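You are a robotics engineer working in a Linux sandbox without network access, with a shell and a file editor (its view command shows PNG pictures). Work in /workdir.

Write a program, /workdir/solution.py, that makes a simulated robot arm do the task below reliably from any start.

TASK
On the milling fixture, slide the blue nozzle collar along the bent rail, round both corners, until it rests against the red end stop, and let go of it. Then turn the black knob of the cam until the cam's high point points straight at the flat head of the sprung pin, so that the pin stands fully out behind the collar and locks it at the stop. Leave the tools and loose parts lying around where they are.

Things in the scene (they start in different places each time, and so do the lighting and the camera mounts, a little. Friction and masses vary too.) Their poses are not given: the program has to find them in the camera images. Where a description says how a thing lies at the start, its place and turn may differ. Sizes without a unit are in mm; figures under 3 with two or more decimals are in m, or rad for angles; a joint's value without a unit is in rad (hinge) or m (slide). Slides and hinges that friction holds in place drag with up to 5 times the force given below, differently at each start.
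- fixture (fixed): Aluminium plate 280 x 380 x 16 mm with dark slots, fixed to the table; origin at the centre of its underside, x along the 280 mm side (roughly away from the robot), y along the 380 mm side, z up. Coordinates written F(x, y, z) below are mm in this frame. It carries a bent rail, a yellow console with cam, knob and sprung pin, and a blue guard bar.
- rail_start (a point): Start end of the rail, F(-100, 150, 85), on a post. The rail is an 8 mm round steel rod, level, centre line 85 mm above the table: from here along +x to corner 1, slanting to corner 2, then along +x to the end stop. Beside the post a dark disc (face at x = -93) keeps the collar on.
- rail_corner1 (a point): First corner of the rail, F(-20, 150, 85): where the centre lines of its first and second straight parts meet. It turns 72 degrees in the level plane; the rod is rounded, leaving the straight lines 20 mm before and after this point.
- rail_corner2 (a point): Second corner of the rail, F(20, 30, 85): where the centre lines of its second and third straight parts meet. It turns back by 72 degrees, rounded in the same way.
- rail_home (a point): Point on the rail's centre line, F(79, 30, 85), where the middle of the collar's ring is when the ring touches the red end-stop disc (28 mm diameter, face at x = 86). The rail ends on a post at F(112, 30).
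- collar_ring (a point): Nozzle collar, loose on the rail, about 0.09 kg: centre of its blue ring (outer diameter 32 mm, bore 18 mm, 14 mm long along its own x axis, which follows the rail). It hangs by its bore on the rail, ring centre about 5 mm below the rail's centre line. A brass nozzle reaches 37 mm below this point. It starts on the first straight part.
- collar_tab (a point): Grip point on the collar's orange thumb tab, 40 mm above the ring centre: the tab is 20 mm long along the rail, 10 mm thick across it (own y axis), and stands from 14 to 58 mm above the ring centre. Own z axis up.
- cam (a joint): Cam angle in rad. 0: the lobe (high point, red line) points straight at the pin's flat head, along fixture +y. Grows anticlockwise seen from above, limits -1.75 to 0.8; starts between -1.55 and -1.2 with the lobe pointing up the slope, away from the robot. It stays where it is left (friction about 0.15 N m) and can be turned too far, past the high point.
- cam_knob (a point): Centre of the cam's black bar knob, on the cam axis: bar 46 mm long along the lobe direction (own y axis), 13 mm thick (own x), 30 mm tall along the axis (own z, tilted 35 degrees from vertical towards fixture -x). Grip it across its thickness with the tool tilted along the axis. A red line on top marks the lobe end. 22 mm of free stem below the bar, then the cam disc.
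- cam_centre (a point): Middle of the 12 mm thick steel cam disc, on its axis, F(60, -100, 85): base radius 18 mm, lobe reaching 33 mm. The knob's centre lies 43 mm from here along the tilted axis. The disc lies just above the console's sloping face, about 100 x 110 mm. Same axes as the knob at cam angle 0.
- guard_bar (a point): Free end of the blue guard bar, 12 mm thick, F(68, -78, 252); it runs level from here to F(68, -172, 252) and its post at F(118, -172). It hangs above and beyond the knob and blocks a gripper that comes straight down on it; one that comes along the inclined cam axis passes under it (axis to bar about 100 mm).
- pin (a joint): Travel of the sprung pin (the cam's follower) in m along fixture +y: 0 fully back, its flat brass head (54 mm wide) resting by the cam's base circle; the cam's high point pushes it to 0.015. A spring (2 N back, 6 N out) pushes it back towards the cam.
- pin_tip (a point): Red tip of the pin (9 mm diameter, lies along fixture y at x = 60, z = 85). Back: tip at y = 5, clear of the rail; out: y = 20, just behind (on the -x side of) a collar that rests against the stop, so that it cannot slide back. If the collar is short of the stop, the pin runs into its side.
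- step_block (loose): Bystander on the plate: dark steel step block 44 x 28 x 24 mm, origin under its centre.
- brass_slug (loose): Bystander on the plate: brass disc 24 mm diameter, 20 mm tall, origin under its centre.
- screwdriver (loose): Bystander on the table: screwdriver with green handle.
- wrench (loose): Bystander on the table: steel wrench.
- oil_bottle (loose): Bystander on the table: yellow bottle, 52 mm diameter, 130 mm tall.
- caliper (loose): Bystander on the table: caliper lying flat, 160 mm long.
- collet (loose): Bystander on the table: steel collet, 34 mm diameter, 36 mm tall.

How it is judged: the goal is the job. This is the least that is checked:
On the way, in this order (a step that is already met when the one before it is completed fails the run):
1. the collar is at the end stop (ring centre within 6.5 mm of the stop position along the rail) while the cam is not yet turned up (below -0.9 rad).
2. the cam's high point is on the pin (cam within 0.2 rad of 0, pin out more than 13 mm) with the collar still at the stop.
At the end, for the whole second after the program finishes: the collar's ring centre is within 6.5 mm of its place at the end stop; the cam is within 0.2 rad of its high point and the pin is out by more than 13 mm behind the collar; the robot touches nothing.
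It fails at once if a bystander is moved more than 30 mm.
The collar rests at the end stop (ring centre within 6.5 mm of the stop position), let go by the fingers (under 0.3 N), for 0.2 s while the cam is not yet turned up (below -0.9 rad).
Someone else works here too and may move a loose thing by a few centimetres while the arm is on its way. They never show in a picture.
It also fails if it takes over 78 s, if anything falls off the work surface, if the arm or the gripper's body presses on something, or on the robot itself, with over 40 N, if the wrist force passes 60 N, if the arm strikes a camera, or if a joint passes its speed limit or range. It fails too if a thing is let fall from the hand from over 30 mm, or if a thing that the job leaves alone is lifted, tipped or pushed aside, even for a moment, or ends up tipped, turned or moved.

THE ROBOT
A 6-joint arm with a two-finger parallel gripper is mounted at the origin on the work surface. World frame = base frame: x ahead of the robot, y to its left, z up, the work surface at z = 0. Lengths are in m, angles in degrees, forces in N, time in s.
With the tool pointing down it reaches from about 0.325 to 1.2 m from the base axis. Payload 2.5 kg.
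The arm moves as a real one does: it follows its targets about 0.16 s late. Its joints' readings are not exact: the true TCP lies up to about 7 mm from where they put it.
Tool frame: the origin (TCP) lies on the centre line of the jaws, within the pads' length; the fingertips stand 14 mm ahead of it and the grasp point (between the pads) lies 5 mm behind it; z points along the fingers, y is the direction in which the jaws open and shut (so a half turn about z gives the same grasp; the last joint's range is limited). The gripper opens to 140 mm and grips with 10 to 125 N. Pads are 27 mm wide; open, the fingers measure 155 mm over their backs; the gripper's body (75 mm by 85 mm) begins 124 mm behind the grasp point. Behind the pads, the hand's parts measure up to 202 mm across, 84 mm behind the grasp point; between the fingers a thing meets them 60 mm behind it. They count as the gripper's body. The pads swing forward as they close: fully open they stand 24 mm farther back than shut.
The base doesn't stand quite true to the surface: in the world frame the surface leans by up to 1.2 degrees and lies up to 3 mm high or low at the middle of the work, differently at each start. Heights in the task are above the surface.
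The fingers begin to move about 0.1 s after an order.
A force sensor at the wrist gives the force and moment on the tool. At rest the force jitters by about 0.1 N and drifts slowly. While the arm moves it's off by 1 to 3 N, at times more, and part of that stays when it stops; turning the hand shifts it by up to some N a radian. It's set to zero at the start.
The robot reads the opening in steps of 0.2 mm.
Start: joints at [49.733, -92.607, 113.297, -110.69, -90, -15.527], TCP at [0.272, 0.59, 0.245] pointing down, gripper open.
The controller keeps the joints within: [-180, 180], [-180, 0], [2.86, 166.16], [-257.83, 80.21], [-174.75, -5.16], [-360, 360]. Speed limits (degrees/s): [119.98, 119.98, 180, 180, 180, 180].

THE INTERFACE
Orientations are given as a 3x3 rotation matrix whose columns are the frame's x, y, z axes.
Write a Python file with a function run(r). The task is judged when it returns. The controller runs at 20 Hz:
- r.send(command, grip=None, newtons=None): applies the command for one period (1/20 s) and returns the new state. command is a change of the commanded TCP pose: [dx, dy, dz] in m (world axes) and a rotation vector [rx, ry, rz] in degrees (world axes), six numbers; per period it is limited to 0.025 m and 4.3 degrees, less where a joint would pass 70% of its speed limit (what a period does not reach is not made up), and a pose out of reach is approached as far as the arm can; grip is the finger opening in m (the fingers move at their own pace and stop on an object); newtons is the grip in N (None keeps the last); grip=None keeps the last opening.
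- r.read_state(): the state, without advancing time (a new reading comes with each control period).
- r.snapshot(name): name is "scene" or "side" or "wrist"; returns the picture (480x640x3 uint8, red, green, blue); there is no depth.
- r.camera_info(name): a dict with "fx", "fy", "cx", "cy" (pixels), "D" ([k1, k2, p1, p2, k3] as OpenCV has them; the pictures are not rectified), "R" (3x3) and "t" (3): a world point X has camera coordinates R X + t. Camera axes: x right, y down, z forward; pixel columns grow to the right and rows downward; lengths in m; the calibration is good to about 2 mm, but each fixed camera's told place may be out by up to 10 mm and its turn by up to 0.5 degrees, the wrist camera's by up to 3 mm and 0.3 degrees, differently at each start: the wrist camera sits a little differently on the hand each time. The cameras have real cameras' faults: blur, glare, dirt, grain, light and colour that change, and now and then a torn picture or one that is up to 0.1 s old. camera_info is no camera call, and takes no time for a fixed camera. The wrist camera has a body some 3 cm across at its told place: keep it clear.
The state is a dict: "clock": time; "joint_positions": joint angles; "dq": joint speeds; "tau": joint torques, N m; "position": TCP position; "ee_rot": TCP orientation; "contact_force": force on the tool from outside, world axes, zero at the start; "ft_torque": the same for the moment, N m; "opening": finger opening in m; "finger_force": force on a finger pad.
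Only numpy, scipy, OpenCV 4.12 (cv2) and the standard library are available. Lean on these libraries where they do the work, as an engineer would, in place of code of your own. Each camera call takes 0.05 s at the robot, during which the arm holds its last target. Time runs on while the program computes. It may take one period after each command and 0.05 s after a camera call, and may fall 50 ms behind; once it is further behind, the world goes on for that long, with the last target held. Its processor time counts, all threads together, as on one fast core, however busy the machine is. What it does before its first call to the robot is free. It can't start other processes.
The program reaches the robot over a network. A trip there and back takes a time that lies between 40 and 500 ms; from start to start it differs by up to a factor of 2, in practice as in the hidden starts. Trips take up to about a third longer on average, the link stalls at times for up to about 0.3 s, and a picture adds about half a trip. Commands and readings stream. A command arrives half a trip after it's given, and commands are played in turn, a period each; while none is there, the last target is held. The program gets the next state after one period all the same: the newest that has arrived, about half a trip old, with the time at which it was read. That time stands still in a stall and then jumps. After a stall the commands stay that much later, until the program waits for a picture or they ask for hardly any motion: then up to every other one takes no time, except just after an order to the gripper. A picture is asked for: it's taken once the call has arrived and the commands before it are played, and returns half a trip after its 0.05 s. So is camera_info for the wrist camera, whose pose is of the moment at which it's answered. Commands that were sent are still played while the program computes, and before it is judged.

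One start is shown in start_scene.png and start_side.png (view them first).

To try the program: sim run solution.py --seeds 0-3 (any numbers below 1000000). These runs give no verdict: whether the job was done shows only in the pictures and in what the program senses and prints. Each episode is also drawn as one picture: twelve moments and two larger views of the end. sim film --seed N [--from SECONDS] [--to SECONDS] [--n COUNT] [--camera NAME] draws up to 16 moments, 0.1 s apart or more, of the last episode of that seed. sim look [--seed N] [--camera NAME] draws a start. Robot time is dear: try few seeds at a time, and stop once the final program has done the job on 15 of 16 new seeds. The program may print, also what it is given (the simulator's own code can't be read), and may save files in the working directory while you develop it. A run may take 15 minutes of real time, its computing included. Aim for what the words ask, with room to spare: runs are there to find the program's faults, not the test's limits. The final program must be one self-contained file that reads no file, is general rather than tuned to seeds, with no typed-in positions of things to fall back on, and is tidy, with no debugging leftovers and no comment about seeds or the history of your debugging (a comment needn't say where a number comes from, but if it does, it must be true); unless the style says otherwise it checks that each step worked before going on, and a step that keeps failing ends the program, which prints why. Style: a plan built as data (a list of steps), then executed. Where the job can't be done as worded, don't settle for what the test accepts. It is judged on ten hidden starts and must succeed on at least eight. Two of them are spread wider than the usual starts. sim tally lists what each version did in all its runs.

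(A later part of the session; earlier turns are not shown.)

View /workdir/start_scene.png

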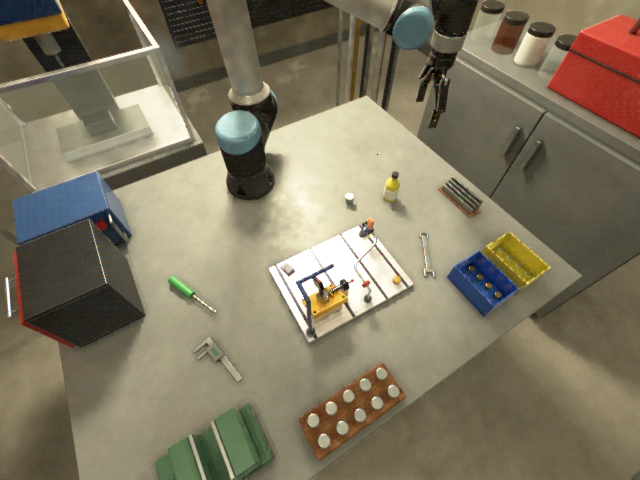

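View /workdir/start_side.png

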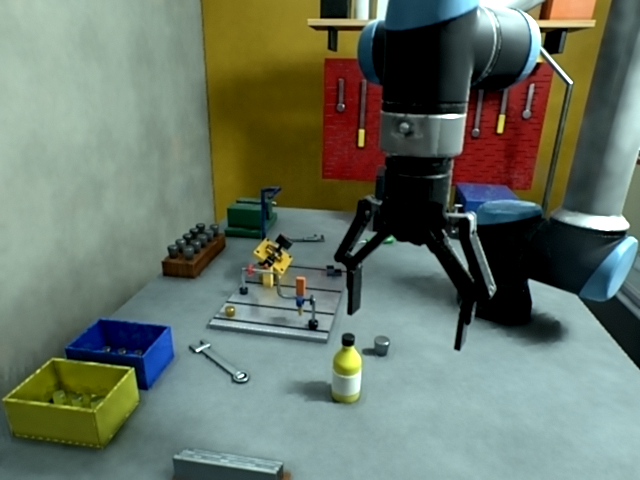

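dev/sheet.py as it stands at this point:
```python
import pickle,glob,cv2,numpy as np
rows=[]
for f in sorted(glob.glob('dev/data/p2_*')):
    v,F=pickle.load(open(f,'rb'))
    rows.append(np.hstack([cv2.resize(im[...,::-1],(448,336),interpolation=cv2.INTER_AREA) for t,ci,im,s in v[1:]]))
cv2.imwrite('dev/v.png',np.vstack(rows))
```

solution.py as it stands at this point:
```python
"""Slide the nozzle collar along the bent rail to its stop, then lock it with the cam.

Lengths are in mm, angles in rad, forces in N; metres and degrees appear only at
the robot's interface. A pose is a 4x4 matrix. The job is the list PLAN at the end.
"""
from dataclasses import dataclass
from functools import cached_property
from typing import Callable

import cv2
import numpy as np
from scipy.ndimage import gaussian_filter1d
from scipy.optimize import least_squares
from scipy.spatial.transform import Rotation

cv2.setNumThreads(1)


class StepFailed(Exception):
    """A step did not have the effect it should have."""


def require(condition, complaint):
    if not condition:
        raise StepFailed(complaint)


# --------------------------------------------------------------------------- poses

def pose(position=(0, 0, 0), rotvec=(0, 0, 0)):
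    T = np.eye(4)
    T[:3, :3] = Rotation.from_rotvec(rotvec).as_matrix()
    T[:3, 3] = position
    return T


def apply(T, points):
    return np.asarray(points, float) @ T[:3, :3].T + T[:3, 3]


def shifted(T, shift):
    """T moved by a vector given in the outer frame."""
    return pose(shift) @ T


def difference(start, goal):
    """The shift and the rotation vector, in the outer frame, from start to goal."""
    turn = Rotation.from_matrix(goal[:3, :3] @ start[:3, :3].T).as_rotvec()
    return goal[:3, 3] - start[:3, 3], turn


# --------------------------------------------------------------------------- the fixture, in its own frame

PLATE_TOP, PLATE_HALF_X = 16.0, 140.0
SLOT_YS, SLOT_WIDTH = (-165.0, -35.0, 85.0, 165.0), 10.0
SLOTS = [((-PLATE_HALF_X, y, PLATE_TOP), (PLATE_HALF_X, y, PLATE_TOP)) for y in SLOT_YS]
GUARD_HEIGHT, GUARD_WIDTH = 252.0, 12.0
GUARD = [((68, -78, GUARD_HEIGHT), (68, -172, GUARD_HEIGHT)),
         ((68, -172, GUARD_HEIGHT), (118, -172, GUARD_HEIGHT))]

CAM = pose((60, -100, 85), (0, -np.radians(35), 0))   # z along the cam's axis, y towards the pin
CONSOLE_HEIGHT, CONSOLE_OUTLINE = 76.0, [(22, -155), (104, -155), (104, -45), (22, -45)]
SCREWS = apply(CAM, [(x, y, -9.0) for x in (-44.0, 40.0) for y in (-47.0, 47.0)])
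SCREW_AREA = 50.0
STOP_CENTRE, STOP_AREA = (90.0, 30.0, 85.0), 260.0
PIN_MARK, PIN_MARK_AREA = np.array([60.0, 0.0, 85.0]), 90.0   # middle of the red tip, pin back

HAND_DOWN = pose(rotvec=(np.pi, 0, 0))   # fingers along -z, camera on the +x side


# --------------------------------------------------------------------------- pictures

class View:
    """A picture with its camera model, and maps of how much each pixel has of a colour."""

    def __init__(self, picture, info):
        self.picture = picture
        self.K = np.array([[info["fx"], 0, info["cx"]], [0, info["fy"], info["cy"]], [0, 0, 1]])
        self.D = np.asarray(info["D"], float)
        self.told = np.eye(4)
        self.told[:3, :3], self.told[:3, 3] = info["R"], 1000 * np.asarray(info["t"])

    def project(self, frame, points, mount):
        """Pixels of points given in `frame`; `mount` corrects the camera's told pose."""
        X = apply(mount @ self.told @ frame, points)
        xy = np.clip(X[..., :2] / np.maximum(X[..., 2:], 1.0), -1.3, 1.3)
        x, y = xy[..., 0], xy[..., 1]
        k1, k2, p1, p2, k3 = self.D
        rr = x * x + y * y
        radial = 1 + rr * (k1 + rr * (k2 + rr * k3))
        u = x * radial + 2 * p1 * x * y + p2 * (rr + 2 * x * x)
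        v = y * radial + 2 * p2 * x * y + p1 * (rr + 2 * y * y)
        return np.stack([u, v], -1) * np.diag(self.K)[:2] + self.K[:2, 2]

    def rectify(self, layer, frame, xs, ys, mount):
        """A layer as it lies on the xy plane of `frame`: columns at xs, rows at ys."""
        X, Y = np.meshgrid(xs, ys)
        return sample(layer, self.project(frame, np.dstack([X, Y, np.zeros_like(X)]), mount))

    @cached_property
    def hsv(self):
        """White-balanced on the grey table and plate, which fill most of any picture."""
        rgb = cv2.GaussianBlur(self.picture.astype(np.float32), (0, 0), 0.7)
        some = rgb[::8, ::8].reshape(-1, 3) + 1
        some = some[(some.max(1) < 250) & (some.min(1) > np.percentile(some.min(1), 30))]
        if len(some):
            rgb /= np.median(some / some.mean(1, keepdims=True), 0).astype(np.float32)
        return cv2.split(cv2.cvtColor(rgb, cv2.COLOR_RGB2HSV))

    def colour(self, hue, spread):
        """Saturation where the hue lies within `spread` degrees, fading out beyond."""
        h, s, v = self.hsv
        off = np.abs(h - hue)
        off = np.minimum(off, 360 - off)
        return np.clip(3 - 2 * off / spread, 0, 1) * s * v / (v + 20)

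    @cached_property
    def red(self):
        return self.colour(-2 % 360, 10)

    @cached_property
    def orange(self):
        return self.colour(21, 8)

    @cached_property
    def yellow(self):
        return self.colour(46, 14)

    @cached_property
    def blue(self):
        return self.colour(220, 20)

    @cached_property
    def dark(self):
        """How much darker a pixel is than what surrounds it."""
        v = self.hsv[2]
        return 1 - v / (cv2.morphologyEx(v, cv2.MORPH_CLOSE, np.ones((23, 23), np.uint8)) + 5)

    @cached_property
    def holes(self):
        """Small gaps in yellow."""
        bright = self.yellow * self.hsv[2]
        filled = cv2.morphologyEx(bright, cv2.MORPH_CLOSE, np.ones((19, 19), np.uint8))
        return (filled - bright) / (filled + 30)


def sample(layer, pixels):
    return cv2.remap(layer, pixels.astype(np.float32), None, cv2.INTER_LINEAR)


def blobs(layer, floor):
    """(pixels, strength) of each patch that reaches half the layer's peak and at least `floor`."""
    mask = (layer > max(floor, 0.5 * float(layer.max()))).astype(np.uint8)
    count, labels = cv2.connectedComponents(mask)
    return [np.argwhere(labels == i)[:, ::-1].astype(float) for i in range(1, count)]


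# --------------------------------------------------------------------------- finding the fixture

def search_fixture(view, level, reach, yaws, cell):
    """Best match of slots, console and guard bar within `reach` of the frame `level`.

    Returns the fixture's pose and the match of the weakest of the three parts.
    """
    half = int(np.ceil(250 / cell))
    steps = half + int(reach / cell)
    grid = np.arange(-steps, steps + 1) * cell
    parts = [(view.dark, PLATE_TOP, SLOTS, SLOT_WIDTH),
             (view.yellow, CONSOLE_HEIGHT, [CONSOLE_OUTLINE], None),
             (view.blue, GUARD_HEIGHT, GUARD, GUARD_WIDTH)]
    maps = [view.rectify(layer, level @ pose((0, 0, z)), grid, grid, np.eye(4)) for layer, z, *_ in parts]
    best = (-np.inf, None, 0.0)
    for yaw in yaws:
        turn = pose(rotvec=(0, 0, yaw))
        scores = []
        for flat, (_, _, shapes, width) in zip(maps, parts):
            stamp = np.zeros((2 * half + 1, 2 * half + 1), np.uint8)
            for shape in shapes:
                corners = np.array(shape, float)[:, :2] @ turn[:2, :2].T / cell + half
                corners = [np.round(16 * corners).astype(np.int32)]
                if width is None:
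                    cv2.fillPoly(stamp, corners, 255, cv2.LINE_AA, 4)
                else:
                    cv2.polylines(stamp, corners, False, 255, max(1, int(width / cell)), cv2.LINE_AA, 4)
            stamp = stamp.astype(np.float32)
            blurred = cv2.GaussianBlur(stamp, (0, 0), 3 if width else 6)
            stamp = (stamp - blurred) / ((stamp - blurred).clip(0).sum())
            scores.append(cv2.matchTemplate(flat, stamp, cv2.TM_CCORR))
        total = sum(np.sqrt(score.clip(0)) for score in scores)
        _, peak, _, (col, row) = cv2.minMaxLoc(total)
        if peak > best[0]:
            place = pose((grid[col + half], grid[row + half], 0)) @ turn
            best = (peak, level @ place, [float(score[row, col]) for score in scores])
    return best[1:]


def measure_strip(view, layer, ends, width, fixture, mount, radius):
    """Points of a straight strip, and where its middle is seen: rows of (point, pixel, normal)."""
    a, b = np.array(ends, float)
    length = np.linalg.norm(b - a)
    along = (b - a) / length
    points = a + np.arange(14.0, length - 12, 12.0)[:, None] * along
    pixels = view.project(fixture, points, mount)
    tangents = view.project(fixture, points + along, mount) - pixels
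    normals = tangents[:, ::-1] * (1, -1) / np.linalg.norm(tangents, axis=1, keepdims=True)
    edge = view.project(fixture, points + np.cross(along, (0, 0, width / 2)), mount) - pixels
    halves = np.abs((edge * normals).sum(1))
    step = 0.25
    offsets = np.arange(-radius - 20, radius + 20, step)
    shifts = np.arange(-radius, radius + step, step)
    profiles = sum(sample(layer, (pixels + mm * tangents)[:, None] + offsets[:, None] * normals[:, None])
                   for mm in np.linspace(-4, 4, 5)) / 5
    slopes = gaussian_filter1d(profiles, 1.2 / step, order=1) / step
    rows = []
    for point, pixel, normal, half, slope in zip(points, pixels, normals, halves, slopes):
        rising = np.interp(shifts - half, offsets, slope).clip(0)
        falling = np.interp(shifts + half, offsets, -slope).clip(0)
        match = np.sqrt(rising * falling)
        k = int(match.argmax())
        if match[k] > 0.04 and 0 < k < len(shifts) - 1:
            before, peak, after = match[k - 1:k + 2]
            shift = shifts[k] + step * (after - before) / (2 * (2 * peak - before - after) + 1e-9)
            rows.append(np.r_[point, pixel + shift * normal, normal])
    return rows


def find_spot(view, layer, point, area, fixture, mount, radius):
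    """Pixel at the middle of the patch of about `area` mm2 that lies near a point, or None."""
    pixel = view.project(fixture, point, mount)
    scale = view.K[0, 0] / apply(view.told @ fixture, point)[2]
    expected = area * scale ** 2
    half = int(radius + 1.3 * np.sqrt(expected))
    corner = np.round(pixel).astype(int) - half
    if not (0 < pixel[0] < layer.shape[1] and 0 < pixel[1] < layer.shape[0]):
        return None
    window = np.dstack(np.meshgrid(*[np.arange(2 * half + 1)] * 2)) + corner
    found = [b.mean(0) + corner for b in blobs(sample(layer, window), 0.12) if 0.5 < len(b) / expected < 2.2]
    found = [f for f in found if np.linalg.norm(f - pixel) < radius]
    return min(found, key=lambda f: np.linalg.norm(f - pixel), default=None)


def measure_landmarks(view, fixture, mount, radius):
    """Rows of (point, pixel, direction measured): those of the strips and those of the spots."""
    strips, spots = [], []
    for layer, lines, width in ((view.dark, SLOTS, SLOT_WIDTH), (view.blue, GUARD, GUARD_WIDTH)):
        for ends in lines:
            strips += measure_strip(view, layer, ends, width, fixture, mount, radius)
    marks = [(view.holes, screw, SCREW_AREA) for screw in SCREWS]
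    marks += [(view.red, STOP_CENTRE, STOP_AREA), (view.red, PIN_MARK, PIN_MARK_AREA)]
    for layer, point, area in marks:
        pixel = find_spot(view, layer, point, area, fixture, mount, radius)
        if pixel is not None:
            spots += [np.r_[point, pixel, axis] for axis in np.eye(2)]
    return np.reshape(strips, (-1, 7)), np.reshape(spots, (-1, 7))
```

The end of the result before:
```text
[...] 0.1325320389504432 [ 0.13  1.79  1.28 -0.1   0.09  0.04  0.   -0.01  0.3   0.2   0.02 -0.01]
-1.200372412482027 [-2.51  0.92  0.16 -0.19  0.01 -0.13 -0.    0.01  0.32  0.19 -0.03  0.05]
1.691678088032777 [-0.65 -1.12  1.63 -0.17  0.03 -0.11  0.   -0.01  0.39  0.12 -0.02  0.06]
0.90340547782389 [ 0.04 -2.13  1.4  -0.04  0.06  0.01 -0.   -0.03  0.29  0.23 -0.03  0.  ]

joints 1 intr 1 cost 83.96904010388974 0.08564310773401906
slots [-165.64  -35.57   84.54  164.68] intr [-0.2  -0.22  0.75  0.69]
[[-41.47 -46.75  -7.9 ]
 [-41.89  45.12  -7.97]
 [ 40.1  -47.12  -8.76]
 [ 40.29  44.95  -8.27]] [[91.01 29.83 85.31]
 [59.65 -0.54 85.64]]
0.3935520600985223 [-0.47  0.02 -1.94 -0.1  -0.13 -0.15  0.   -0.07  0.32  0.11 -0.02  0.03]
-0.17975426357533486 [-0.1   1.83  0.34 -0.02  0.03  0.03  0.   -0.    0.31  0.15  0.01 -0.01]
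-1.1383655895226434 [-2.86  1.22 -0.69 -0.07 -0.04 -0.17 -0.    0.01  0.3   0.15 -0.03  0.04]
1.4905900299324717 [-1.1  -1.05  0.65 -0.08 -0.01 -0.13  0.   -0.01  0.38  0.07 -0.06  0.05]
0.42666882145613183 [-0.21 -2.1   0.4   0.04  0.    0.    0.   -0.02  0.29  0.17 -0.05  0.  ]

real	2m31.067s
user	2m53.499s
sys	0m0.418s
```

```bash
cd /workdir; cat > dev/h.py <<'E'
import sys;sys.path.insert(0,'.')
from solution import *
np.set_printoptions(precision=2,suppress=True,linewidth=170)
DH=[(0,180.7,90),(-612.7,0,0),(-571.55,0,0),(0,174.15,90),(0,119.85,-90),(0,116.55,0)]
def fk(q):
    T=pose(rotvec=(0,0,np.pi))
    for (a,d,al),t in zip(DH,np.radians(q)): T=T@pose((0,0,d),(0,0,t))@pose((a,0,0),(np.radians(al),0,0))
    return T@pose((0,0,228.85))
s0=np.array([49.733, -92.607, 113.297, -110.69, -90, -15.527]);R0=np.eye(4);R0[:3,:3]=fk(s0)[:3,:3].T@np.array([[.4185,.9082,0],[.9082,-.4185,0],[0,0,-1]])
def ik(T): return least_squares(lambda q:np.concatenate(difference(fk(q)@R0,T))*[1,1,1,300,300,300],[-15,-100,120,-110,-90,-15]).x
d=np.array([0,0,.32,.18,0,0])
def E(T): q=ik(T);return fk(q+d)@np.linalg.inv(fk(q))
F=pose((580,-30,0))
P=[(-65,150,125),(-20,150,125),(0,90,125),(20,30,125),(76,30,125)]
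for n,Q in(('AB',(-20,20,305)),('C',(-65,150,175)),('grasp',(-65,150,125)),('end',(40,30,175))):
    EQ=E(F@pose(Q)@HAND_DOWN);print(n,[apply(E(F@pose(p)@HAND_DOWN),apply(F,p))-apply(EQ,apply(F,p)) for p in P])
K=F@CAM@pose((0,0,43))
for h in(70,50):print(apply(E(K@HAND_DOWN),K[:3,3])-apply(E(K@pose((0,0,h))@HAND_DOWN),K[:3,3]))
for x,y,yaw in[(450,0,0),(450,-100,-25),(450,60,25),(450,-100,25),(700,-100,-25),(480,0,-25)]:
    F=pose((x,y,0),(0,0,np.radians(yaw)))
    print(x,y,yaw,ik(F@CAM@pose((0,0,113))@HAND_DOWN),ik(F@CAM@pose((0,0,43))@HAND_DOWN),ik(F@pose((-75,150,125))@HAND_DOWN))
E
python3 dev/h.py
```

```text
AB [array([ 0.24, -1.23, -0.3 ]), array([ 0.21, -1.27,  0.1 ]), array([ 0.28, -0.78,  0.44]), array([ 0.39, -0.34,  0.78]), array([ 0.36, -0.46,  1.23])]
C [array([ 0.12, -0.01,  0.18]), array([ 0.09, -0.05,  0.59]), array([0.16, 0.44, 0.83]), array([0.26, 0.88, 1.06]), array([0.24, 0.76, 1.54])]
grasp [array([0., 0., 0.]), array([-0.04, -0.04,  0.41]), array([0.03, 0.45, 0.65]), array([0.14, 0.89, 0.88]), array([0.12, 0.77, 1.36])]
end [array([ 0.02, -0.89, -1.03]), array([-0.02, -0.93, -0.63]), array([ 0.05, -0.44, -0.31]), array([0.16, 0.  , 0.  ]), array([ 0.14, -0.12,  0.47])]
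[-0.2  -0.26  0.67]
[-0.12 -0.19  0.49]
450 0 0 [ -62.83 -138.8   155.09 -124.02  -59.32  -57.93] [ -54.13 -120.84  158.49 -149.96  -62.3   -48.56] [  -3.74 -115.35  142.86 -117.51  -90.     -3.74]
450 -100 -25 [ -69.9  -142.11  157.3  -131.57  -66.12  -39.22] [ -62.4  -121.81  160.4  -157.67  -69.61  -32.06] [ -14.1  -108.7   139.27 -120.57  -90.     10.89]
450 60 25 [ -52.58 -126.02  150.15 -122.69  -55.93  -74.95] [ -45.13 -112.96  153.23 -143.66  -57.36  -66.19] [  -1.8  -122.78  146.01 -113.23  -90.    -26.8 ]
450 -100 25 [ -66.74 -113.28  142.67 -118.17  -55.02  -92.13] [ -60.77 -104.65  145.86 -134.16  -55.11  -84.84] [ -32.36 -130.29  148.4  -108.11  -90.    -57.36]
700 -100 -25 [ -33.51  -95.16  139.39 -168.93  -85.13   -6.99] [ -32.82  -85.11  138.09 -177.73  -85.52   -6.42] [  -8.88  -82.35  116.1  -123.75  -90.     16.12]
480 0 -25 [ -44.41 -137.24  157.96 -144.16  -79.01  -16.1 ] [ -41.06 -118.13  160.45 -166.25  -80.87  -13.27] [  -0.79 -101.98  134.78 -122.81  -90.     24.21]
```

```bash
cd /workdir; cat > solution.py <<'E'
"""Slide the nozzle collar along the bent rail to its stop, then lock it with the cam.

The scene camera finds the fixture roughly. Two wrist pictures, a quarter turn of the
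hand apart, give its exact pose and the wrist camera's true place on the hand. The pose
is fitted again close to each part before it is gripped, and the hand gives way to
contact forces while it holds one. The job itself is the list PLAN at the end.

Lengths are in mm, angles in rad, forces in N; metres and degrees appear only at the
robot's interface and in hues. A pose is a 4x4 matrix.
"""
from collections import Counter, deque
from functools import cached_property
from typing import Callable, NamedTuple

import cv2
import numpy as np
from scipy.ndimage import gaussian_filter1d
from scipy.optimize import least_squares
from scipy.spatial.transform import Rotation

cv2.setNumThreads(1)


class StepFailed(Exception):
    """A step did not have the effect it should have."""


def require(condition, complaint):
    if not condition:
        raise StepFailed(complaint)


# ------------------------------------------------------------------ poses

def pose(position=(0, 0, 0), rotvec=(0, 0, 0)):
    T = np.eye(4)
    T[:3, :3] = Rotation.from_rotvec(rotvec).as_matrix()
    T[:3, 3] = position
    return T


def apply(T, points):
    return np.asarray(points, float) @ T[:3, :3].T + T[:3, 3]


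def difference(start, goal):
    """The shift and the rotation vector, in the outer frame, from start to goal."""
    turn = Rotation.from_matrix(goal[:3, :3] @ start[:3, :3].T).as_rotvec()
    return goal[:3, 3] - start[:3, 3], turn


def between(start, goal, share):
    shift, turn = difference(start, goal)
    T = pose(rotvec=share * turn) @ start
    T[:3, 3] = start[:3, 3] + share * shift
    return T


# ------------------------------------------------------------------ the fixture, in its own frame

PLATE_TOP = 16.0
SLOTS = [((-140, y, PLATE_TOP), (140, y, PLATE_TOP)) for y in (-165, -35, 85, 165)]
SLOT_WIDTH = 10.0
GUARD_HEIGHT, GUARD_WIDTH = 252.0, 12.0
GUARD = [((68, -78, GUARD_HEIGHT), (68, -172, GUARD_HEIGHT)),
         ((68, -172, GUARD_HEIGHT), (118, -172, GUARD_HEIGHT))]

CAM = pose((60, -100, 85), (0, -np.radians(35), 0))   # z along the cam's axis, y towards the pin
KNOB_CENTRE, KNOB_TOP = 43.0, 58.0                    # along that axis
KNOB_THICKNESS, KNOB_LINE_LENGTH = 13.0, 22.0
CONSOLE_HEIGHT = 76.0
CONSOLE_OUTLINE = [(22, -155), (104, -155), (104, -45), (22, -45)]

# Small landmarks, each with the area it shows in mm2.
SCREWS, SCREW_AREA = apply(CAM, [(x, y, -8.3) for x in (-42, 40) for y in (-46, 46)]), 40.0
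STOP_CENTRE, STOP_AREA = (90.0, 30.0, 85.0), 260.0
PIN_MARK, PIN_MARK_AREA = np.array([60.0, 0.0, 85.0]), 90.0   # the red tip's middle, pin back
PIN_STROKE = 15.0

RAIL_CORNERS = np.array([(-100, 150), (-20, 150), (20, 30), (112, 30)], float)
RAIL_ROUNDING, RAIL_HOME_X = 20.0, 79.0
BORE_PLAY = 5.0   # how far the hanging ring's centre lies below the rail's
TAB_TOP, TAB_LENGTH, TAB_THICKNESS = 138.0, 20.0, 10.0


class Rail:
    """The rail's centre line by distance from its start, smoothed over about a ring's length."""

    def __init__(self):
        line = [RAIL_CORNERS[0]]
        for before, corner, after in zip(RAIL_CORNERS, RAIL_CORNERS[1:], RAIL_CORNERS[2:]):
            a, b = (corner + RAIL_ROUNDING * (p - corner) / np.linalg.norm(p - corner)
                    for p in (before, after))
            line += [(1 - t) ** 2 * a + 2 * t * (1 - t) * corner + t * t * b
                     for t in np.linspace(0, 1, 21)]
        line = np.array(line + [RAIL_CORNERS[-1]])
        run = np.r_[0, np.linalg.norm(np.diff(line, axis=0), axis=1).cumsum()]
        step = 0.25
        self.s = np.arange(0, run[-1], step)
        self.x, self.y = (gaussian_filter1d(np.interp(self.s, run, c), 3 / step) for c in line.T)
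        self.heading = np.arctan2(np.gradient(self.y), np.gradient(self.x))
        self.curvature = gaussian_filter1d(np.abs(np.gradient(self.heading, step)), 3 / step)
        self.home = float(np.interp(RAIL_HOME_X, self.x, self.s))

    def frame(self, s, height):
        """The frame at `height` above the table over the rail, with x along the rail."""
        x, y, heading = (np.interp(s, self.s, c) for c in (self.x, self.y, self.heading))
        return pose((x, y, height), (0, 0, heading))


RAIL = Rail()


# ------------------------------------------------------------------ pictures

class View:
    """A picture with its camera model, and maps of how much each pixel has of a colour."""

    def __init__(self, picture, info):
        self.picture = picture
        self.focal = np.array([info["fx"], info["fy"]])
        self.centre = np.array([info["cx"], info["cy"]])
        self.distortion = np.asarray(info["D"], float)
        self.told = np.eye(4)
        self.told[:3, :3], self.told[:3, 3] = info["R"], 1000 * np.asarray(info["t"])

    def project(self, frame, points, mount):
        """Pixels of points given in `frame`; `mount` corrects the camera's told pose."""
        X = apply(mount @ self.told @ frame, points)
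        xy = np.clip(X[..., :2] / np.maximum(X[..., 2:], 1.0), -1.05, 1.05)
        x, y = xy[..., 0], xy[..., 1]
        k1, k2, p1, p2, k3 = self.distortion
        rr = x * x + y * y
        radial = 1 + rr * (k1 + rr * (k2 + rr * k3))
        u = x * radial + 2 * p1 * x * y + p2 * (rr + 2 * x * x)
        v = y * radial + 2 * p2 * x * y + p1 * (rr + 2 * y * y)
        return np.stack([u, v], -1) * self.focal + self.centre

    def rectify(self, layer, frame, xs, ys, mount):
        """A layer as it lies on the xy plane of `frame`: columns at xs, rows at ys."""
        X, Y = np.meshgrid(xs, ys)
        return sample(layer, self.project(frame, np.dstack([X, Y, np.zeros_like(X)]), mount))

    @cached_property
    def hsv(self):
        """White-balanced on the grey table and plate, which fill most of any picture."""
        rgb = cv2.GaussianBlur(self.picture.astype(np.float32), (0, 0), 0.7)
        some = rgb[::8, ::8].reshape(-1, 3) + 1
        some = some[(some.max(1) < 250) & (some.min(1) > np.percentile(some.min(1), 30))]
        if len(some):
            rgb /= np.median(some / some.mean(1, keepdims=True), 0).astype(np.float32)
        return cv2.split(cv2.cvtColor(rgb, cv2.COLOR_RGB2HSV))

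    def colour(self, hue, spread):
        """Saturation where the hue lies within `spread` degrees, fading out beyond."""
        h, s, v = self.hsv
        off = np.abs(h - hue)
        off = np.minimum(off, 360 - off)
        return np.clip(3 - 2 * off / spread, 0, 1) * s * v / (v + 20)

    @cached_property
    def red(self):
        return self.colour(358, 12)

    @cached_property
    def orange(self):
        return self.colour(21, 11)

    @cached_property
    def yellow(self):
        return self.colour(45, 15)

    @cached_property
    def blue(self):
        return self.colour(220, 20)

    @cached_property
    def dark(self):
        """How much darker a pixel is than what surrounds it."""
        return gaps(self.hsv[2], 23, 5)

    @cached_property
    def holes(self):
        """Small gaps in yellow."""
        return gaps(self.yellow * self.hsv[2], 19, 30)


def gaps(layer, size, noise):
    """Relative depth of the dips in a layer that are narrower than `size` pixels."""
    filled = cv2.morphologyEx(layer, cv2.MORPH_CLOSE, np.ones((size, size), np.uint8))
    return (filled - layer) / (filled + noise)


def sample(layer, pixels):
    return cv2.remap(layer, pixels.astype(np.float32), None, cv2.INTER_LINEAR)


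def blobs(layer, floor):
    """The (column, row) lists of the patches that reach `floor` and half the layer's peak."""
    mask = (layer > max(floor, 0.5 * float(layer.max()))).astype(np.uint8)
    count, labels = cv2.connectedComponents(mask)
    return [np.argwhere(labels == i)[:, ::-1] for i in range(1, count)]


# ------------------------------------------------------------------ finding the fixture

def stencil(shapes, width, yaw, cell, half):
    """Matched filter for lines of a width (None: filled outlines), turned by `yaw`."""
    drawn = np.zeros((2 * half + 1, 2 * half + 1), np.uint8)
    turn = pose(rotvec=(0, 0, yaw))[:2, :2]
    for shape in shapes:
        corners = np.array(shape, float)[:, :2] @ turn.T / cell + half
        corners = [np.round(16 * corners).astype(np.int32)]
        if width is None:
            cv2.fillPoly(drawn, corners, 255, cv2.LINE_AA, 4)
        else:
            cv2.polylines(drawn, corners, False, 255, max(1, int(width / cell)), cv2.LINE_AA, 4)
    drawn = drawn.astype(np.float32)
    drawn -= cv2.GaussianBlur(drawn, (0, 0), 3 if width else 6)
    return drawn / drawn.clip(0).sum()


def search_fixture(view, level, reach, yaws, cell):
    """The pose, within `reach` of the frame `level`, at which slots, console and guard bar match."""
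    half = int(np.ceil(250 / cell))
    steps = half + int(reach / cell)
    grid = np.arange(-steps, steps + 1) * cell
    parts = [(view.rectify(layer, level @ pose((0, 0, height)), grid, grid, np.eye(4)), shapes, width)
             for layer, height, shapes, width in ((view.dark, PLATE_TOP, SLOTS, SLOT_WIDTH),
                                                  (view.yellow, CONSOLE_HEIGHT, [CONSOLE_OUTLINE], None),
                                                  (view.blue, GUARD_HEIGHT, GUARD, GUARD_WIDTH))]
    matches = []
    for yaw in yaws:
        score = sum(cv2.matchTemplate(flat, stencil(shapes, width, yaw, cell, half), cv2.TM_CCORR)
                    .clip(0) ** 0.5 for flat, shapes, width in parts)
        _, peak, _, (column, row) = cv2.minMaxLoc(score)
        matches.append((peak, grid[column + half], grid[row + half], yaw))
    peak, x, y, yaw = max(matches)
    require(peak > 0.75, f"nothing in the picture looks like the fixture (match {peak:.2f})")
    return level @ pose((x, y, 0), (0, 0, yaw))


def measure_strip(view, layer, ends, width, fixture, mount, radius):
    """Where the middle of a straight strip is seen, as rows of (point, pixel, normal)."""
    a, b = np.array(ends, float)
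    length = np.linalg.norm(b - a)
    along = (b - a) / length
    points = a + np.arange(14.0, length - 12, 12.0)[:, None] * along
    pixels = view.project(fixture, points, mount)
    tangents = view.project(fixture, points + along, mount) - pixels
    normals = tangents[:, ::-1] * (1, -1) / (np.linalg.norm(tangents, axis=1, keepdims=True) + 1e-9)
    edge = view.project(fixture, points + np.cross(along, (0, 0, width / 2)), mount) - pixels
    half_widths = np.abs((edge * normals).sum(1))
    step = 0.25
    offsets = np.arange(-radius - 25, radius + 25, step)
    shifts = np.arange(-radius, radius + step, step)
    across = pixels[:, None] + offsets[:, None] * normals[:, None]
    profiles = np.mean([sample(layer, across + mm * tangents[:, None]) for mm in (-4, -2, 0, 2, 4)], 0)
    slopes = gaussian_filter1d(profiles, 1.2 / step, order=1) / step
    rows = []
    for point, pixel, normal, half, slope in zip(points, pixels, normals, half_widths, slopes):
        rising = np.interp(shifts - half, offsets, slope).clip(0)
        falling = np.interp(shifts + half, offsets, -slope).clip(0)
        match = np.sqrt(rising * falling)
        k = int(match.argmax())
        if match[k] > 0.03 and 0 < k < len(shifts) - 1:
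            before, peak, after = match[k - 1:k + 2]
            shift = shifts[k] + step * (after - before) / (2 * (2 * peak - before - after) + 1e-9)
            rows.append(np.r_[point, pixel + shift * normal, normal])
    return rows


def find_spot(view, layer, point, area, fixture, mount, radius):
    """The middle pixel of a patch of about `area` mm2 within `radius` pixels of a point, or None."""
    pixel = view.project(fixture, point, mount)
    expected = area * (view.focal[0] / apply(view.told @ fixture, point)[2]) ** 2
    margin = np.sqrt(expected)
    if (pixel < margin).any() or (pixel > np.array(layer.shape[::-1]) - margin).any():
        return None
    half = int(radius + 1.3 * margin)
    corner = np.round(pixel) - half
    window = np.dstack(np.meshgrid(*[np.arange(2 * half + 1)] * 2)) + corner
    middles = [patch.mean(0) + corner for patch in blobs(sample(layer, window), 0.12)
               if 0.5 < len(patch) / expected < 2.2]
    middles = [m for m in middles if np.linalg.norm(m - pixel) < radius]
    return min(middles, key=lambda m: np.linalg.norm(m - pixel), default=None)


def measure_landmarks(view, fixture, mount, radius):
    """Rows of (fixture point, pixel it is seen at, direction in which that pixel counts)."""
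    rows = []
    for layer, lines, width in ((view.dark, SLOTS, SLOT_WIDTH), (view.blue, GUARD, GUARD_WIDTH)):
        for ends in lines:
            rows += measure_strip(view, layer, ends, width, fixture, mount, radius)
    spots = [(view.holes, screw, SCREW_AREA) for screw in SCREWS]
    spots += [(view.red, STOP_CENTRE, STOP_AREA), (view.red, PIN_MARK, PIN_MARK_AREA)]
    for layer, point, area in spots:
        pixel = find_spot(view, layer, point, area, fixture, mount, radius)
        if pixel is not None:
            rows += [np.r_[point, pixel, axis] for axis in np.eye(2)]
    return np.reshape(rows, (-1, 7))


def fit_fixture(views, guess, told_mount, radii, doubt):
    """The fixture's pose and the camera's mount that best explain the landmarks in the views.

    `doubt` says how far off the two may be: shift and turn of the fixture, then of the mount.
    Landmarks are looked for afresh within each of the `radii`, in pixels.
    """
    scale = np.repeat(doubt, 3)

    def unpack(x):
        x = x * scale
        return guess @ pose(x[:3], x[3:6]), pose(x[6:9], x[9:]) @ told_mount

    def misses(x):
        fixture, mount = unpack(x)
        return [((view.project(fixture, rows[:, :3], mount) - rows[:, 3:5]) * rows[:, 5:]).sum(1)
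                for view, rows in zip(views, measured)]

    x = np.zeros(12)
    for radius in radii:
        measured = [measure_landmarks(view, *unpack(x), radius) for view in views]
        x = least_squares(lambda x: np.concatenate(misses(x) + [0.5 * x]), x,
                          loss="soft_l1", f_scale=0.5, max_nfev=25).x
    for miss in misses(x):
        good = int((np.abs(miss) < 1).sum())
        require(good >= max(20, 0.6 * len(miss)), f"only {good} of {len(miss)} landmarks fit")
    return unpack(x)


# ------------------------------------------------------------------ finding the moving parts

def find_collar(view, fixture, mount, near):
    """The collar's distance along the rail, from the rear edge of its tab's top.

    The camera is ahead of the tab, so that edge is part of the outline whatever the
    tab's other faces look like.
    """
    cell = 0.25
    xs, ys = np.arange(-55, 55, cell), np.arange(-13, 13, cell)
    flat = view.rectify(view.orange, fixture @ RAIL.frame(near, TAB_TOP), xs, ys, mount)
    flat = cv2.morphologyEx(flat, cv2.MORPH_OPEN, np.ones((13, 13), np.uint8))
    tab = max(blobs(flat, 0.1), key=len, default=np.empty((0, 2), int))
    wide = np.flatnonzero(np.bincount(tab[:, 0]) * cell > TAB_THICKNESS / 2)
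    require(len(wide) * cell > 0.7 * TAB_LENGTH and wide[0] > 0, "the collar's tab is not seen")
    return near + xs[wide[0]] + TAB_LENGTH / 2


def find_cam_angle(view, fixture, mount):
    """The cam's angle, from the red line that runs on the knob from the axis towards the lobe."""
    cell = 0.25
    grid = np.arange(-27, 27, cell)
    flat = view.rectify(view.red, fixture @ CAM @ pose((0, 0, KNOB_TOP)), grid, grid, mount)
    lines = [grid[patch] for patch in blobs(flat, 0.1) if len(patch) * cell ** 2 > 30]
    require(lines, "the knob's red line is not seen")
    line = min(lines, key=lambda points: np.linalg.norm(points, axis=1).min())
    line = line[np.linalg.norm(line, axis=1) < KNOB_LINE_LENGTH + 2]
    require(len(line) * cell ** 2 > 30, "the knob's red line is not seen")
    direction = cv2.fitLine(line.astype(np.float32), cv2.DIST_L2, 0, 0.01, 0.01)[:2, 0]
    direction = direction * np.sign(direction @ line.mean(0))
    require(np.linalg.norm(line.mean(0) - direction * KNOB_LINE_LENGTH / 2) < 4,
            "the knob's red line does not start at the cam's axis")
    return float(np.arctan2(-direction[0], direction[1]))


def find_pin_travel(view, fixture, mount):
    """How far the pin stands out, from its red tip."""
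    travels = np.arange(-3, PIN_STROKE + 3, 0.1)
    track = view.project(fixture, PIN_MARK + travels[:, None] * (0, 1, 0), mount)
    pixel = find_spot(view, view.red, PIN_MARK + (0, PIN_STROKE / 2, 0), PIN_MARK_AREA, fixture, mount,
                      np.linalg.norm(track[-1] - track[0]) / 2)
    require(pixel is not None, "the pin's tip is not seen")
    return float(travels[np.linalg.norm(track - pixel, axis=1).argmin()])


# ------------------------------------------------------------------ the arm

PERIOD = 0.05
TRAVEL_SPEED, NEAR_SPEED, TURN_SPEED = 400.0, 70.0, 1.2   # peaks, in mm/s and rad/s
TRAVEL_FORCE, NEAR_FORCE, HOLDING_FORCE = 25.0, 15.0, 35.0   # a motion is given up above these
FORCE_NOISE = 3.0   # the hand gives way only to forces beyond this
GIVE = 0.35         # mm/s that it gives way per N
MOST_GIVE = 6.0


class Arm:
    """Streams pose targets to the robot, and keeps its force sensor's errors out of the force."""

    def __init__(self, robot):
        self.robot = robot
        self.state = robot.read_state()
        self.target = self.measured()
        self.give = np.zeros(3)   # how far the hand has given way to contact forces
        self.free_readings = [(self.target[:3, :3], np.zeros(3))]
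        self.hand_bias = np.zeros(3)
        self.zero = np.zeros(3)
        self.recent = deque([np.zeros(3)], maxlen=4)

    def measured(self):
        T = np.eye(4)
        T[:3, :3], T[:3, 3] = self.state["ee_rot"], 1000 * np.asarray(self.state["position"])
        return T

    @property
    def opening(self):
        return 1000 * self.state["opening"]

    @property
    def force(self):
        return np.mean(self.recent, 0) - self.zero

    def step(self, target, **grip):
        """One control period. Returns whether a new reading came."""
        shift, turn = difference(self.target, target)
        clock = self.state["clock"]
        self.state = self.robot.send(np.r_[shift / 1000, np.degrees(turn)], **grip)
        self.target = target
        fresh = self.state["clock"] > clock
        if fresh:
            self.recent.append(self.state["contact_force"] - self.measured()[:3, :3] @ self.hand_bias)
        return fresh

    def wait(self, readings):
        for _ in range(readings + 20):
            readings -= self.step(self.target)
            if readings <= 0:
                return

    def settle(self):
        """Wait until the arm is at its target, or has come to rest short of it."""
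        resting = 0
        for _ in range(60):
            if self.step(self.target):
                shift, turn = difference(self.measured(), self.target)
                resting = resting + 1 if np.abs(self.state["dq"]).max() < 0.4 else 0
                if resting >= (1 if np.linalg.norm(np.r_[shift, 300 * turn]) < 0.3 else 14):
                    return

    def tare(self):
        """With the hand free and at rest: learn the bias that turns with it, and zero the rest."""
        self.wait(self.recent.maxlen)
        R = self.measured()[:3, :3]
        reading = np.mean(self.recent, 0) + R @ self.hand_bias
        self.free_readings.append((R, reading))
        turns = [turned - self.free_readings[0][0] for turned, _ in self.free_readings]
        self.hand_bias = np.linalg.lstsq(np.vstack(turns + [0.1 * np.eye(3)]),
                                         np.concatenate([f for _, f in self.free_readings] + [np.zeros(3)]),
                                         rcond=None)[0]
        self.zero = reading - R @ self.hand_bias
        self.recent.extend([self.zero] * self.recent.maxlen)

    def glide(self, goal, speed, limit):
        """Send a smooth straight motion to the goal, giving up above a force."""
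        start = self.target
        shift, turn = difference(start, goal)
        seconds = max(0.4, 1.5 * np.linalg.norm(shift) / speed, 1.5 * np.linalg.norm(turn) / TURN_SPEED)
        for t in np.linspace(0, 1, int(np.ceil(seconds / PERIOD)) + 1)[1:]:
            self.step(between(start, goal, t * t * (3 - 2 * t)))
            require(np.linalg.norm(self.force) < limit, "the hand ran into something")

    def move(self, goal, speed=TRAVEL_SPEED, limit=TRAVEL_FORCE):
        """Go to the goal and check that the arm got there."""
        self.glide(goal, speed, limit)
        self.settle()
        shift, turn = difference(self.measured(), goal)
        if np.linalg.norm(np.r_[shift, 100 * turn]) > 2:
            self.target = self.measured()
            raise StepFailed("the arm did not reach its goal")

    def comply(self, nominal, firm=np.zeros(3)):
        """One period at a pose, giving way to force except along the unit vector `firm`."""
        force = self.force
        require(np.linalg.norm(force) < HOLDING_FORCE, "the force on the hand grew too large")
        force = force - firm * (firm @ force)
        size = np.linalg.norm(force)
        if size > FORCE_NOISE:
            self.give += PERIOD * GIVE * (size - FORCE_NOISE) * force / size
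        require(np.linalg.norm(self.give) < MOST_GIVE, "the part is not where it was seen")
        self.step(pose(self.give) @ nominal)

    def follow(self, path, start, end, speed):
        """Comply along the poses path(u) at the rate speed(u), slowing down under force."""
        u, rate, held_up = start, 0.0, 0.0
        while u != end:
            ease = np.clip((20 - np.linalg.norm(self.force)) / 12, 0, 1)
            held_up += PERIOD * (1 - ease)
            require(held_up < 4, "the part is stuck")
            pickup = 3 * speed(u)
            rate = min(rate + pickup * PERIOD, ease * speed(u), np.sqrt(2 * pickup * abs(end - u)))
            u = end if abs(end - u) <= rate * PERIOD else u + np.sign(end - u) * rate * PERIOD
            self.comply(path(u))

    def fingers(self, opening, newtons=None):
        """Order an opening, and wait until the fingers have it or have stopped on something."""
        self.step(self.target, grip=opening / 1000, newtons=newtons)
        start, seen = self.opening, deque(maxlen=4)
        for count in range(40):
            if self.step(self.target):
                seen.append(self.opening)
                begun = abs(self.opening - start) > 1 or count > 16
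                if abs(self.opening - opening) < 0.7 or (begun and len(seen) == 4 and np.ptp(seen) < 0.3):
                    return

    def look(self, camera="wrist"):
        """The median of three pictures, which drops a torn or stale one."""
        a, b, c = (self.robot.snapshot(camera) for _ in range(3))
        median = np.maximum(np.minimum(a, b), np.minimum(np.maximum(a, b), c))
        return View(median, self.robot.camera_info(camera))


# ------------------------------------------------------------------ the steps

HAND_DOWN = pose(rotvec=(np.pi, 0, 0))    # fingers along -z, camera on the +x side
WORK_AREA, WORK_AREA_REACH = pose((650, 0, 0)), 350.0
SURVEY_POINT = (-25, 15, 305)             # the fingertips stay above the guard bar
TAB_GRIP, TAB_HOVER = 121.0, 172.0        # heights of the TCP above the table
KNOB_GRIP, KNOB_HOVER = KNOB_CENTRE - 2, KNOB_CENTRE + 80   # the TCP along the cam's axis
OPEN = 46.0                               # wide enough for the parts, slim enough for the guard bar
TAB_NEWTONS, KNOB_NEWTONS = 40.0, 100.0
SLIDE_SPEED, CORNER_SPEED, CREEP_SPEED, CAM_SPEED = 35.0, 0.55, 3.0, 0.45   # mm/s, rad/s, mm/s, rad/s
STOP_FORCE = 3.0
SEATED = RAIL.home - 3.0   # the tab is 3 mm longer than the ring each way, and meets the stop first
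CAM_TOLERANCE = 0.07


class Job:
    """What is known so far, and the steps that find out more or act on it."""

    def __init__(self, robot):
        self.arm = Arm(robot)
        self.fixture = None
        self.mount = np.eye(4)
        self.collar = 37.0      # along the rail; at first the middle of the straight it starts on
        self.cam = -np.pi / 2   # at first the lobe's rough direction, up the slope
        self.way_out = None     # where the hand withdraws to while it is round a part

    def over_rail(self, s, height):
        return self.fixture @ RAIL.frame(s, height) @ HAND_DOWN

    def on_cam_axis(self, angle, height):
        return self.fixture @ CAM @ pose((0, 0, height), (0, 0, angle + np.pi / 2)) @ HAND_DOWN

    def look_closely(self):
        """A wrist picture, with the fixture fitted again: the arm's errors change as it moves."""
        view = self.arm.look()
        self.fixture, _ = fit_fixture([view], self.fixture, self.mount, (7, 3), (2, 0.005, 0, 0))
        return view

    def require_held(self, thickness, name):
        require(abs(self.arm.opening - thickness) < 3,
                f"the {name} is not held (opening {self.arm.opening:.1f} mm)")

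    def let_go(self):
        """Open the fingers and withdraw, if they are round a part."""
        if self.way_out is not None:
            self.arm.fingers(OPEN)
            require(self.arm.opening > OPEN - 5, "the fingers did not open")
            self.arm.move(self.way_out(), 2 * NEAR_SPEED, HOLDING_FORCE)
            self.arm.give, self.way_out = np.zeros(3), None

    def find_fixture(self):
        self.fixture = search_fixture(self.arm.look("scene"), WORK_AREA, WORK_AREA_REACH,
                                      np.radians(np.arange(-51, 52, 3)), 5.0)

    def survey_fixture(self):
        views = []
        for yaw in (np.pi / 2, 0):
            self.arm.move(self.fixture @ pose(SURVEY_POINT, (0, 0, yaw)) @ HAND_DOWN)
            self.arm.tare()
            views.append(self.arm.look())
        self.fixture = search_fixture(views[1], self.fixture, 90, np.radians(np.arange(-9, 10)), 3.0)
        self.fixture, self.mount = fit_fixture(views, self.fixture, np.eye(4), (12, 6, 3),
                                               (15, 0.03, 2, 0.003))

    def look_at_collar(self):
        self.arm.step(self.arm.target, grip=OPEN / 1000)
        self.arm.move(self.over_rail(self.collar, TAB_HOVER))
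        view = self.look_closely()
        self.collar = find_collar(view, self.fixture, self.mount, self.collar)

    def straddle_tab(self):
        """Bring the open fingers round the tab, and follow it if it has been moved."""
        self.arm.glide(self.over_rail(self.collar, TAB_HOVER), NEAR_SPEED, TRAVEL_FORCE)
        self.way_out = lambda: self.over_rail(self.collar, TAB_HOVER)
        for _ in range(3):
            self.arm.move(self.over_rail(self.collar, TAB_GRIP), NEAR_SPEED, NEAR_FORCE)
            self.arm.tare()
            seen = find_collar(self.arm.look(), self.fixture, self.mount, self.collar)
            off, self.collar = seen - self.collar, seen
            if abs(off) < 2:
                return
        raise StepFailed("the tab does not stay between the fingers")

    def grip_tab(self):
        self.arm.fingers(TAB_THICKNESS + 10, TAB_NEWTONS)
        self.arm.fingers(0)
        self.require_held(TAB_THICKNESS, "tab")

    def raise_collar(self, start, end):
        """Move the held collar between two heights above where it hangs."""
        self.arm.follow(lambda lift: self.over_rail(self.collar, TAB_GRIP + lift), start, end, lambda _: 10.0)
        self.require_held(TAB_THICKNESS, "tab")

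    def slide_collar(self):
        """Carry the collar to just short of the stop, its bore clear of the rail."""
        def path(s):
            self.collar = s
            return self.over_rail(s, TAB_GRIP + BORE_PLAY)

        def speed(s):
            return 1 / np.hypot(1 / SLIDE_SPEED, np.interp(s, RAIL.s, RAIL.curvature) / CORNER_SPEED)

        self.arm.follow(path, self.collar, SEATED - 5, speed)
        self.require_held(TAB_THICKNESS, "tab")

    def seat_collar(self):
        """Creep on until the stop is felt, then ease off until the collar only touches it."""
        arm = self.arm
        ahead = self.fixture[:3, 0]
        arm.settle()
        arm.wait(arm.recent.maxlen)
        free = arm.force @ ahead

        def creep(speed):
            self.collar += speed * PERIOD
            arm.comply(self.over_rail(self.collar, TAB_GRIP + 1), firm=ahead)

        while free - arm.force @ ahead < STOP_FORCE:
            require(self.collar < RAIL.home + 5, "the stop is not felt")
            creep(CREEP_SPEED)
        arm.settle()
        for _ in range(30):
            if free - arm.force @ ahead < STOP_FORCE:
                break
            creep(-CREEP_SPEED / 3)
        self.require_held(TAB_THICKNESS, "tab")

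    def check_collar(self):
        view = self.look_closely()
        self.collar = find_collar(view, self.fixture, self.mount, self.collar)
        require(abs(self.collar - RAIL.home) < RAIL.home - SEATED + 1.5,
                f"the collar lies {RAIL.home - self.collar:.1f} mm from its place at the stop")
        print(f"ring centre {RAIL.home - self.collar:.1f} mm from its place at the stop")

    def tilt_hand(self):
        """Tilt the hand to the cam's axis beside the guard bar, so that it can pass under."""
        beside = self.fixture[:3, :3] @ (0, RAIL.y[-1] - CAM[1, 3], 0)
        self.arm.move(pose(beside) @ self.on_cam_axis(self.cam, KNOB_HOVER))

    def look_at_knob(self):
        self.arm.move(self.on_cam_axis(self.cam, KNOB_HOVER), TRAVEL_SPEED / 2)
        view = self.look_closely()
        self.cam = find_cam_angle(view, self.fixture, self.mount)

    def grip_knob(self):
        """Grip lightly, let the hand centre itself on the knob, then grip firmly."""
        arm = self.arm
        arm.glide(self.on_cam_axis(self.cam, KNOB_HOVER), NEAR_SPEED, TRAVEL_FORCE)
        self.way_out = lambda: self.on_cam_axis(self.cam, KNOB_HOVER)
        arm.move(self.on_cam_axis(self.cam, KNOB_GRIP), 1.5 * NEAR_SPEED, NEAR_FORCE)
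        arm.tare()
        arm.fingers(KNOB_THICKNESS + 10, 15.0)
        for newtons in (15.0, KNOB_NEWTONS):
            arm.step(arm.target, grip=0.0, newtons=newtons)
            for _ in range(16):
                arm.comply(self.on_cam_axis(self.cam, KNOB_GRIP))
        self.require_held(KNOB_THICKNESS, "knob")

    def turn_cam(self):
        """Turn to the high point, and make up what the knob is seen to lag behind the hand."""
        def path(angle):
            self.cam = angle
            return self.on_cam_axis(angle, KNOB_GRIP)

        goal = 0.0
        for _ in range(3):
            self.arm.follow(path, self.cam, goal, lambda _: CAM_SPEED)
            self.arm.settle()
            self.require_held(KNOB_THICKNESS, "knob")
            seen = find_cam_angle(self.arm.look(), self.fixture, self.mount)
            if abs(seen) < CAM_TOLERANCE / 2:
                return
            goal -= seen
            require(abs(goal) < 0.3, "the cam does not follow the hand")

    def check_lock(self):
        view = self.look_closely()
        self.cam = find_cam_angle(view, self.fixture, self.mount)
        require(abs(self.cam) < CAM_TOLERANCE, f"the cam stands at {self.cam:.2f} rad")
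        travel = find_pin_travel(view, self.fixture, self.mount)
        require(travel > PIN_STROKE - 1.5, f"the pin is out by only {travel:.1f} mm")
        print(f"cam at {self.cam:.3f} rad, pin out by {travel:.1f} mm")


# ------------------------------------------------------------------ the plan

class Step(NamedTuple):
    name: str
    action: Callable
    args: tuple = ()
    resume: str = ""   # the step to go back to when this one fails; itself if empty


PLAN = [
    Step("find the fixture", Job.find_fixture),
    Step("survey the fixture", Job.survey_fixture),
    Step("look at the collar", Job.look_at_collar),
    Step("straddle the tab", Job.straddle_tab, resume="look at the collar"),
    Step("grip the tab", Job.grip_tab, resume="look at the collar"),
    Step("lift the bore off the rail", Job.raise_collar, (0.0, BORE_PLAY), resume="look at the collar"),
    Step("slide round both corners", Job.slide_collar, resume="look at the collar"),
    Step("lower the collar", Job.raise_collar, (BORE_PLAY, 1.0), resume="look at the collar"),
    Step("seat the collar on the stop", Job.seat_collar, resume="look at the collar"),
    Step("let go of the collar", Job.let_go),
    Step("check the collar", Job.check_collar, resume="look at the collar"),
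    Step("tilt the hand", Job.tilt_hand),
    Step("look at the knob", Job.look_at_knob),
    Step("grip the knob", Job.grip_knob, resume="look at the knob"),
    Step("turn the cam", Job.turn_cam, resume="look at the knob"),
    Step("let go of the knob", Job.let_go),
    Step("check the lock", Job.check_lock, resume="look at the knob"),
]
TRIES = 3
LAST_START = 73.0   # s; no step is begun later, so that the hand can still withdraw in time


def execute(job, plan):
    """Work through the plan. Returns why it was given up, or None."""
    names = [step.name for step in plan]
    failures = Counter()
    index = 0
    while index < len(plan):
        step = plan[index]
        if job.arm.state["clock"] > LAST_START:
            job.let_go()
            return f"no time left to {step.name}"
        try:
            step.action(job, *step.args)
            index += 1
        except StepFailed as failure:
            print(f"{job.arm.state['clock']:.1f} s: could not {step.name}: {failure}")
            failures[step.name] += 1
            job.let_go()
            if failures[step.name] >= TRIES:
                return f"could not {step.name} in {TRIES} tries: {failure}"
            index = names.index(step.resume or step.name)
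    return None


def run(r):
    try:
        reason = execute(Job(r), PLAN)
    except StepFailed as failure:
        reason = f"could not withdraw the hand: {failure}"
    print(f"stopped: {reason}" if reason else "done: the collar is locked at the stop")
E
cat > dev/wrap_tail.py <<'E'

# ---- development recorder
import pickle as _pk, time as _tm
_LOG=[];_VIEWS=[];_CUR=['']
_step=Arm.step;_look=Arm.look
def _s(self,target,**g):
    f=_step(self,target,**g);_LOG.append((_CUR[0],target,self.state,self.force,self.give.copy()));return f
def _l(self,camera='wrist'):
    v=_look(self,camera);_VIEWS.append([_CUR[0],v.picture,dict(fx=v.focal[0],fy=v.focal[1],cx=v.centre[0],cy=v.centre[1],D=v.distortion,R=v.told[:3,:3],t=v.told[:3,3]/1000),None]);return v
Arm.step=_s;Arm.look=_l
def _w(st):
    def f(job,*a):
        _CUR[0]=st.name;n=len(_LOG);k=len(_VIEWS)
        try: st.action(job,*a)
        finally:
            for v in _VIEWS[k:]: v[3]=(job.fixture,job.mount,job.collar,job.cam)
            m=max([np.linalg.norm(l[3]) for l in _LOG[n:]],default=0)
            if VERB: print('%5.1f %-28s F%5.1f give %s open %.1f s-home %.2f cam %.3f'%(job.arm.state['clock'],st.name,m,np.round(job.arm.give,1),job.arm.opening,job.collar-RAIL.home,job.cam))
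    return st._replace(action=f)
PLAN[:]=[_w(s) for s in PLAN]
_run=run
def run(r):
    try:_run(r)
    finally:
        n='/workdir/dev/data/r_%d.pkl'%int(_tm.time()*1000);_pk.dump((_VIEWS,_LOG),open(n,'wb'));print(n)
E
cat > dev/mk.sh <<'E'
#!/bin/bash
cd /workdir; (cat solution.py; echo "VERB=${1:-1}"; cat dev/wrap_tail.py) > dev/rec.py
E
chmod +x dev/mk.sh
cat > dev/i.py <<'E'
import pickle,glob,sys,time;sys.path.insert(0,'.')
from solution import *
np.set_printoptions(precision=2,suppress=True,linewidth=170)
e=lambda T:np.r_[T[:3,3],Rotation.from_matrix(T[:3,:3]).as_rotvec(degrees=True)]
for f in sorted(glob.glob('dev/data/p2_*')):
    v,F0=pickle.load(open(f,'rb'));V=[View(im,ci) for t,ci,im,s in v[1:]]
    t=time.process_time()
    F=search_fixture(V[1],F0,90,np.radians(np.arange(-9,10)),3.)
    F,M=fit_fixture(V[:2],F,np.eye(4),(12,6,3),(15,.03,2,.003));t=time.process_time()-t
    C,_=fit_fixture([V[2]],F,M,(7,3),(2,.005,0,0));D,_=fit_fixture([V[3]],C,M,(7,3),(2,.005,0,0))
    print(round(t,2),e(F),e(M),'\n  ',e(np.linalg.inv(F)@C),e(np.linalg.inv(F)@D),find_collar(V[2],C,M,37.),find_cam_angle(V[3],D,M),find_pin_travel(V[3],D,M))
print(RAIL.home)
E
python3 dev/i.py
```

```text
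1.49 [533.56  -0.68   5.3    0.06  -1.55   2.04] [-0.85  0.67  0.06 -0.07 -0.01 -0.  ] 
   [ 0.3   1.7   0.22  0.19 -0.05 -0.07] [-2.91 -2.17  0.44 -0.46 -0.05 -0.11] 22.25 -1.4517339869982808 0.30000000000000293
1.35 [618.62 -69.59   3.48   0.56  -0.76 -10.49] [-0.09  1.96  0.27 -0.09  0.12  0.02] 
   [-0.76  1.69 -0.11  0.05 -0.05  0.06] [-0.96 -1.31 -0.03 -0.29  0.01  0.11] 39.5 -1.3758481800710165 0.6000000000000032
0.98 [610.13   3.82   3.22  -0.29   0.33  11.42] [-3.3   1.61  0.24 -0.12  0.09  0.03] 
   [ 0.27  1.46  0.45  0.39  0.03 -0.02] [-2.29 -2.32  0.09 -0.36 -0.12 -0.03] 29.25 -1.5481785151168719 0.7000000000000033
1.41 [604.   -33.85   4.81  -0.5    0.04 -10.46] [-1.49 -0.04 -0.09 -0.09  0.11  0.03] 
   [-0.11  1.84  0.03  0.46  0.06 -0.  ] [-0.49 -2.61  0.93 -0.36 -0.03 -0.03] 39.0 -1.3868613184107679 0.6000000000000032
1.45 [541.69  -2.38   2.68   0.69  -0.45  -5.52] [-0.82 -0.63 -0.19  0.08  0.16  0.03] 
   [-0.57  1.65  0.19  0.44  0.11 -0.06] [-0.93 -2.09  1.35 -0.18  0.    0.03] 20.5 -1.2689268783435925 0.7000000000000033
255.6256896763726
```

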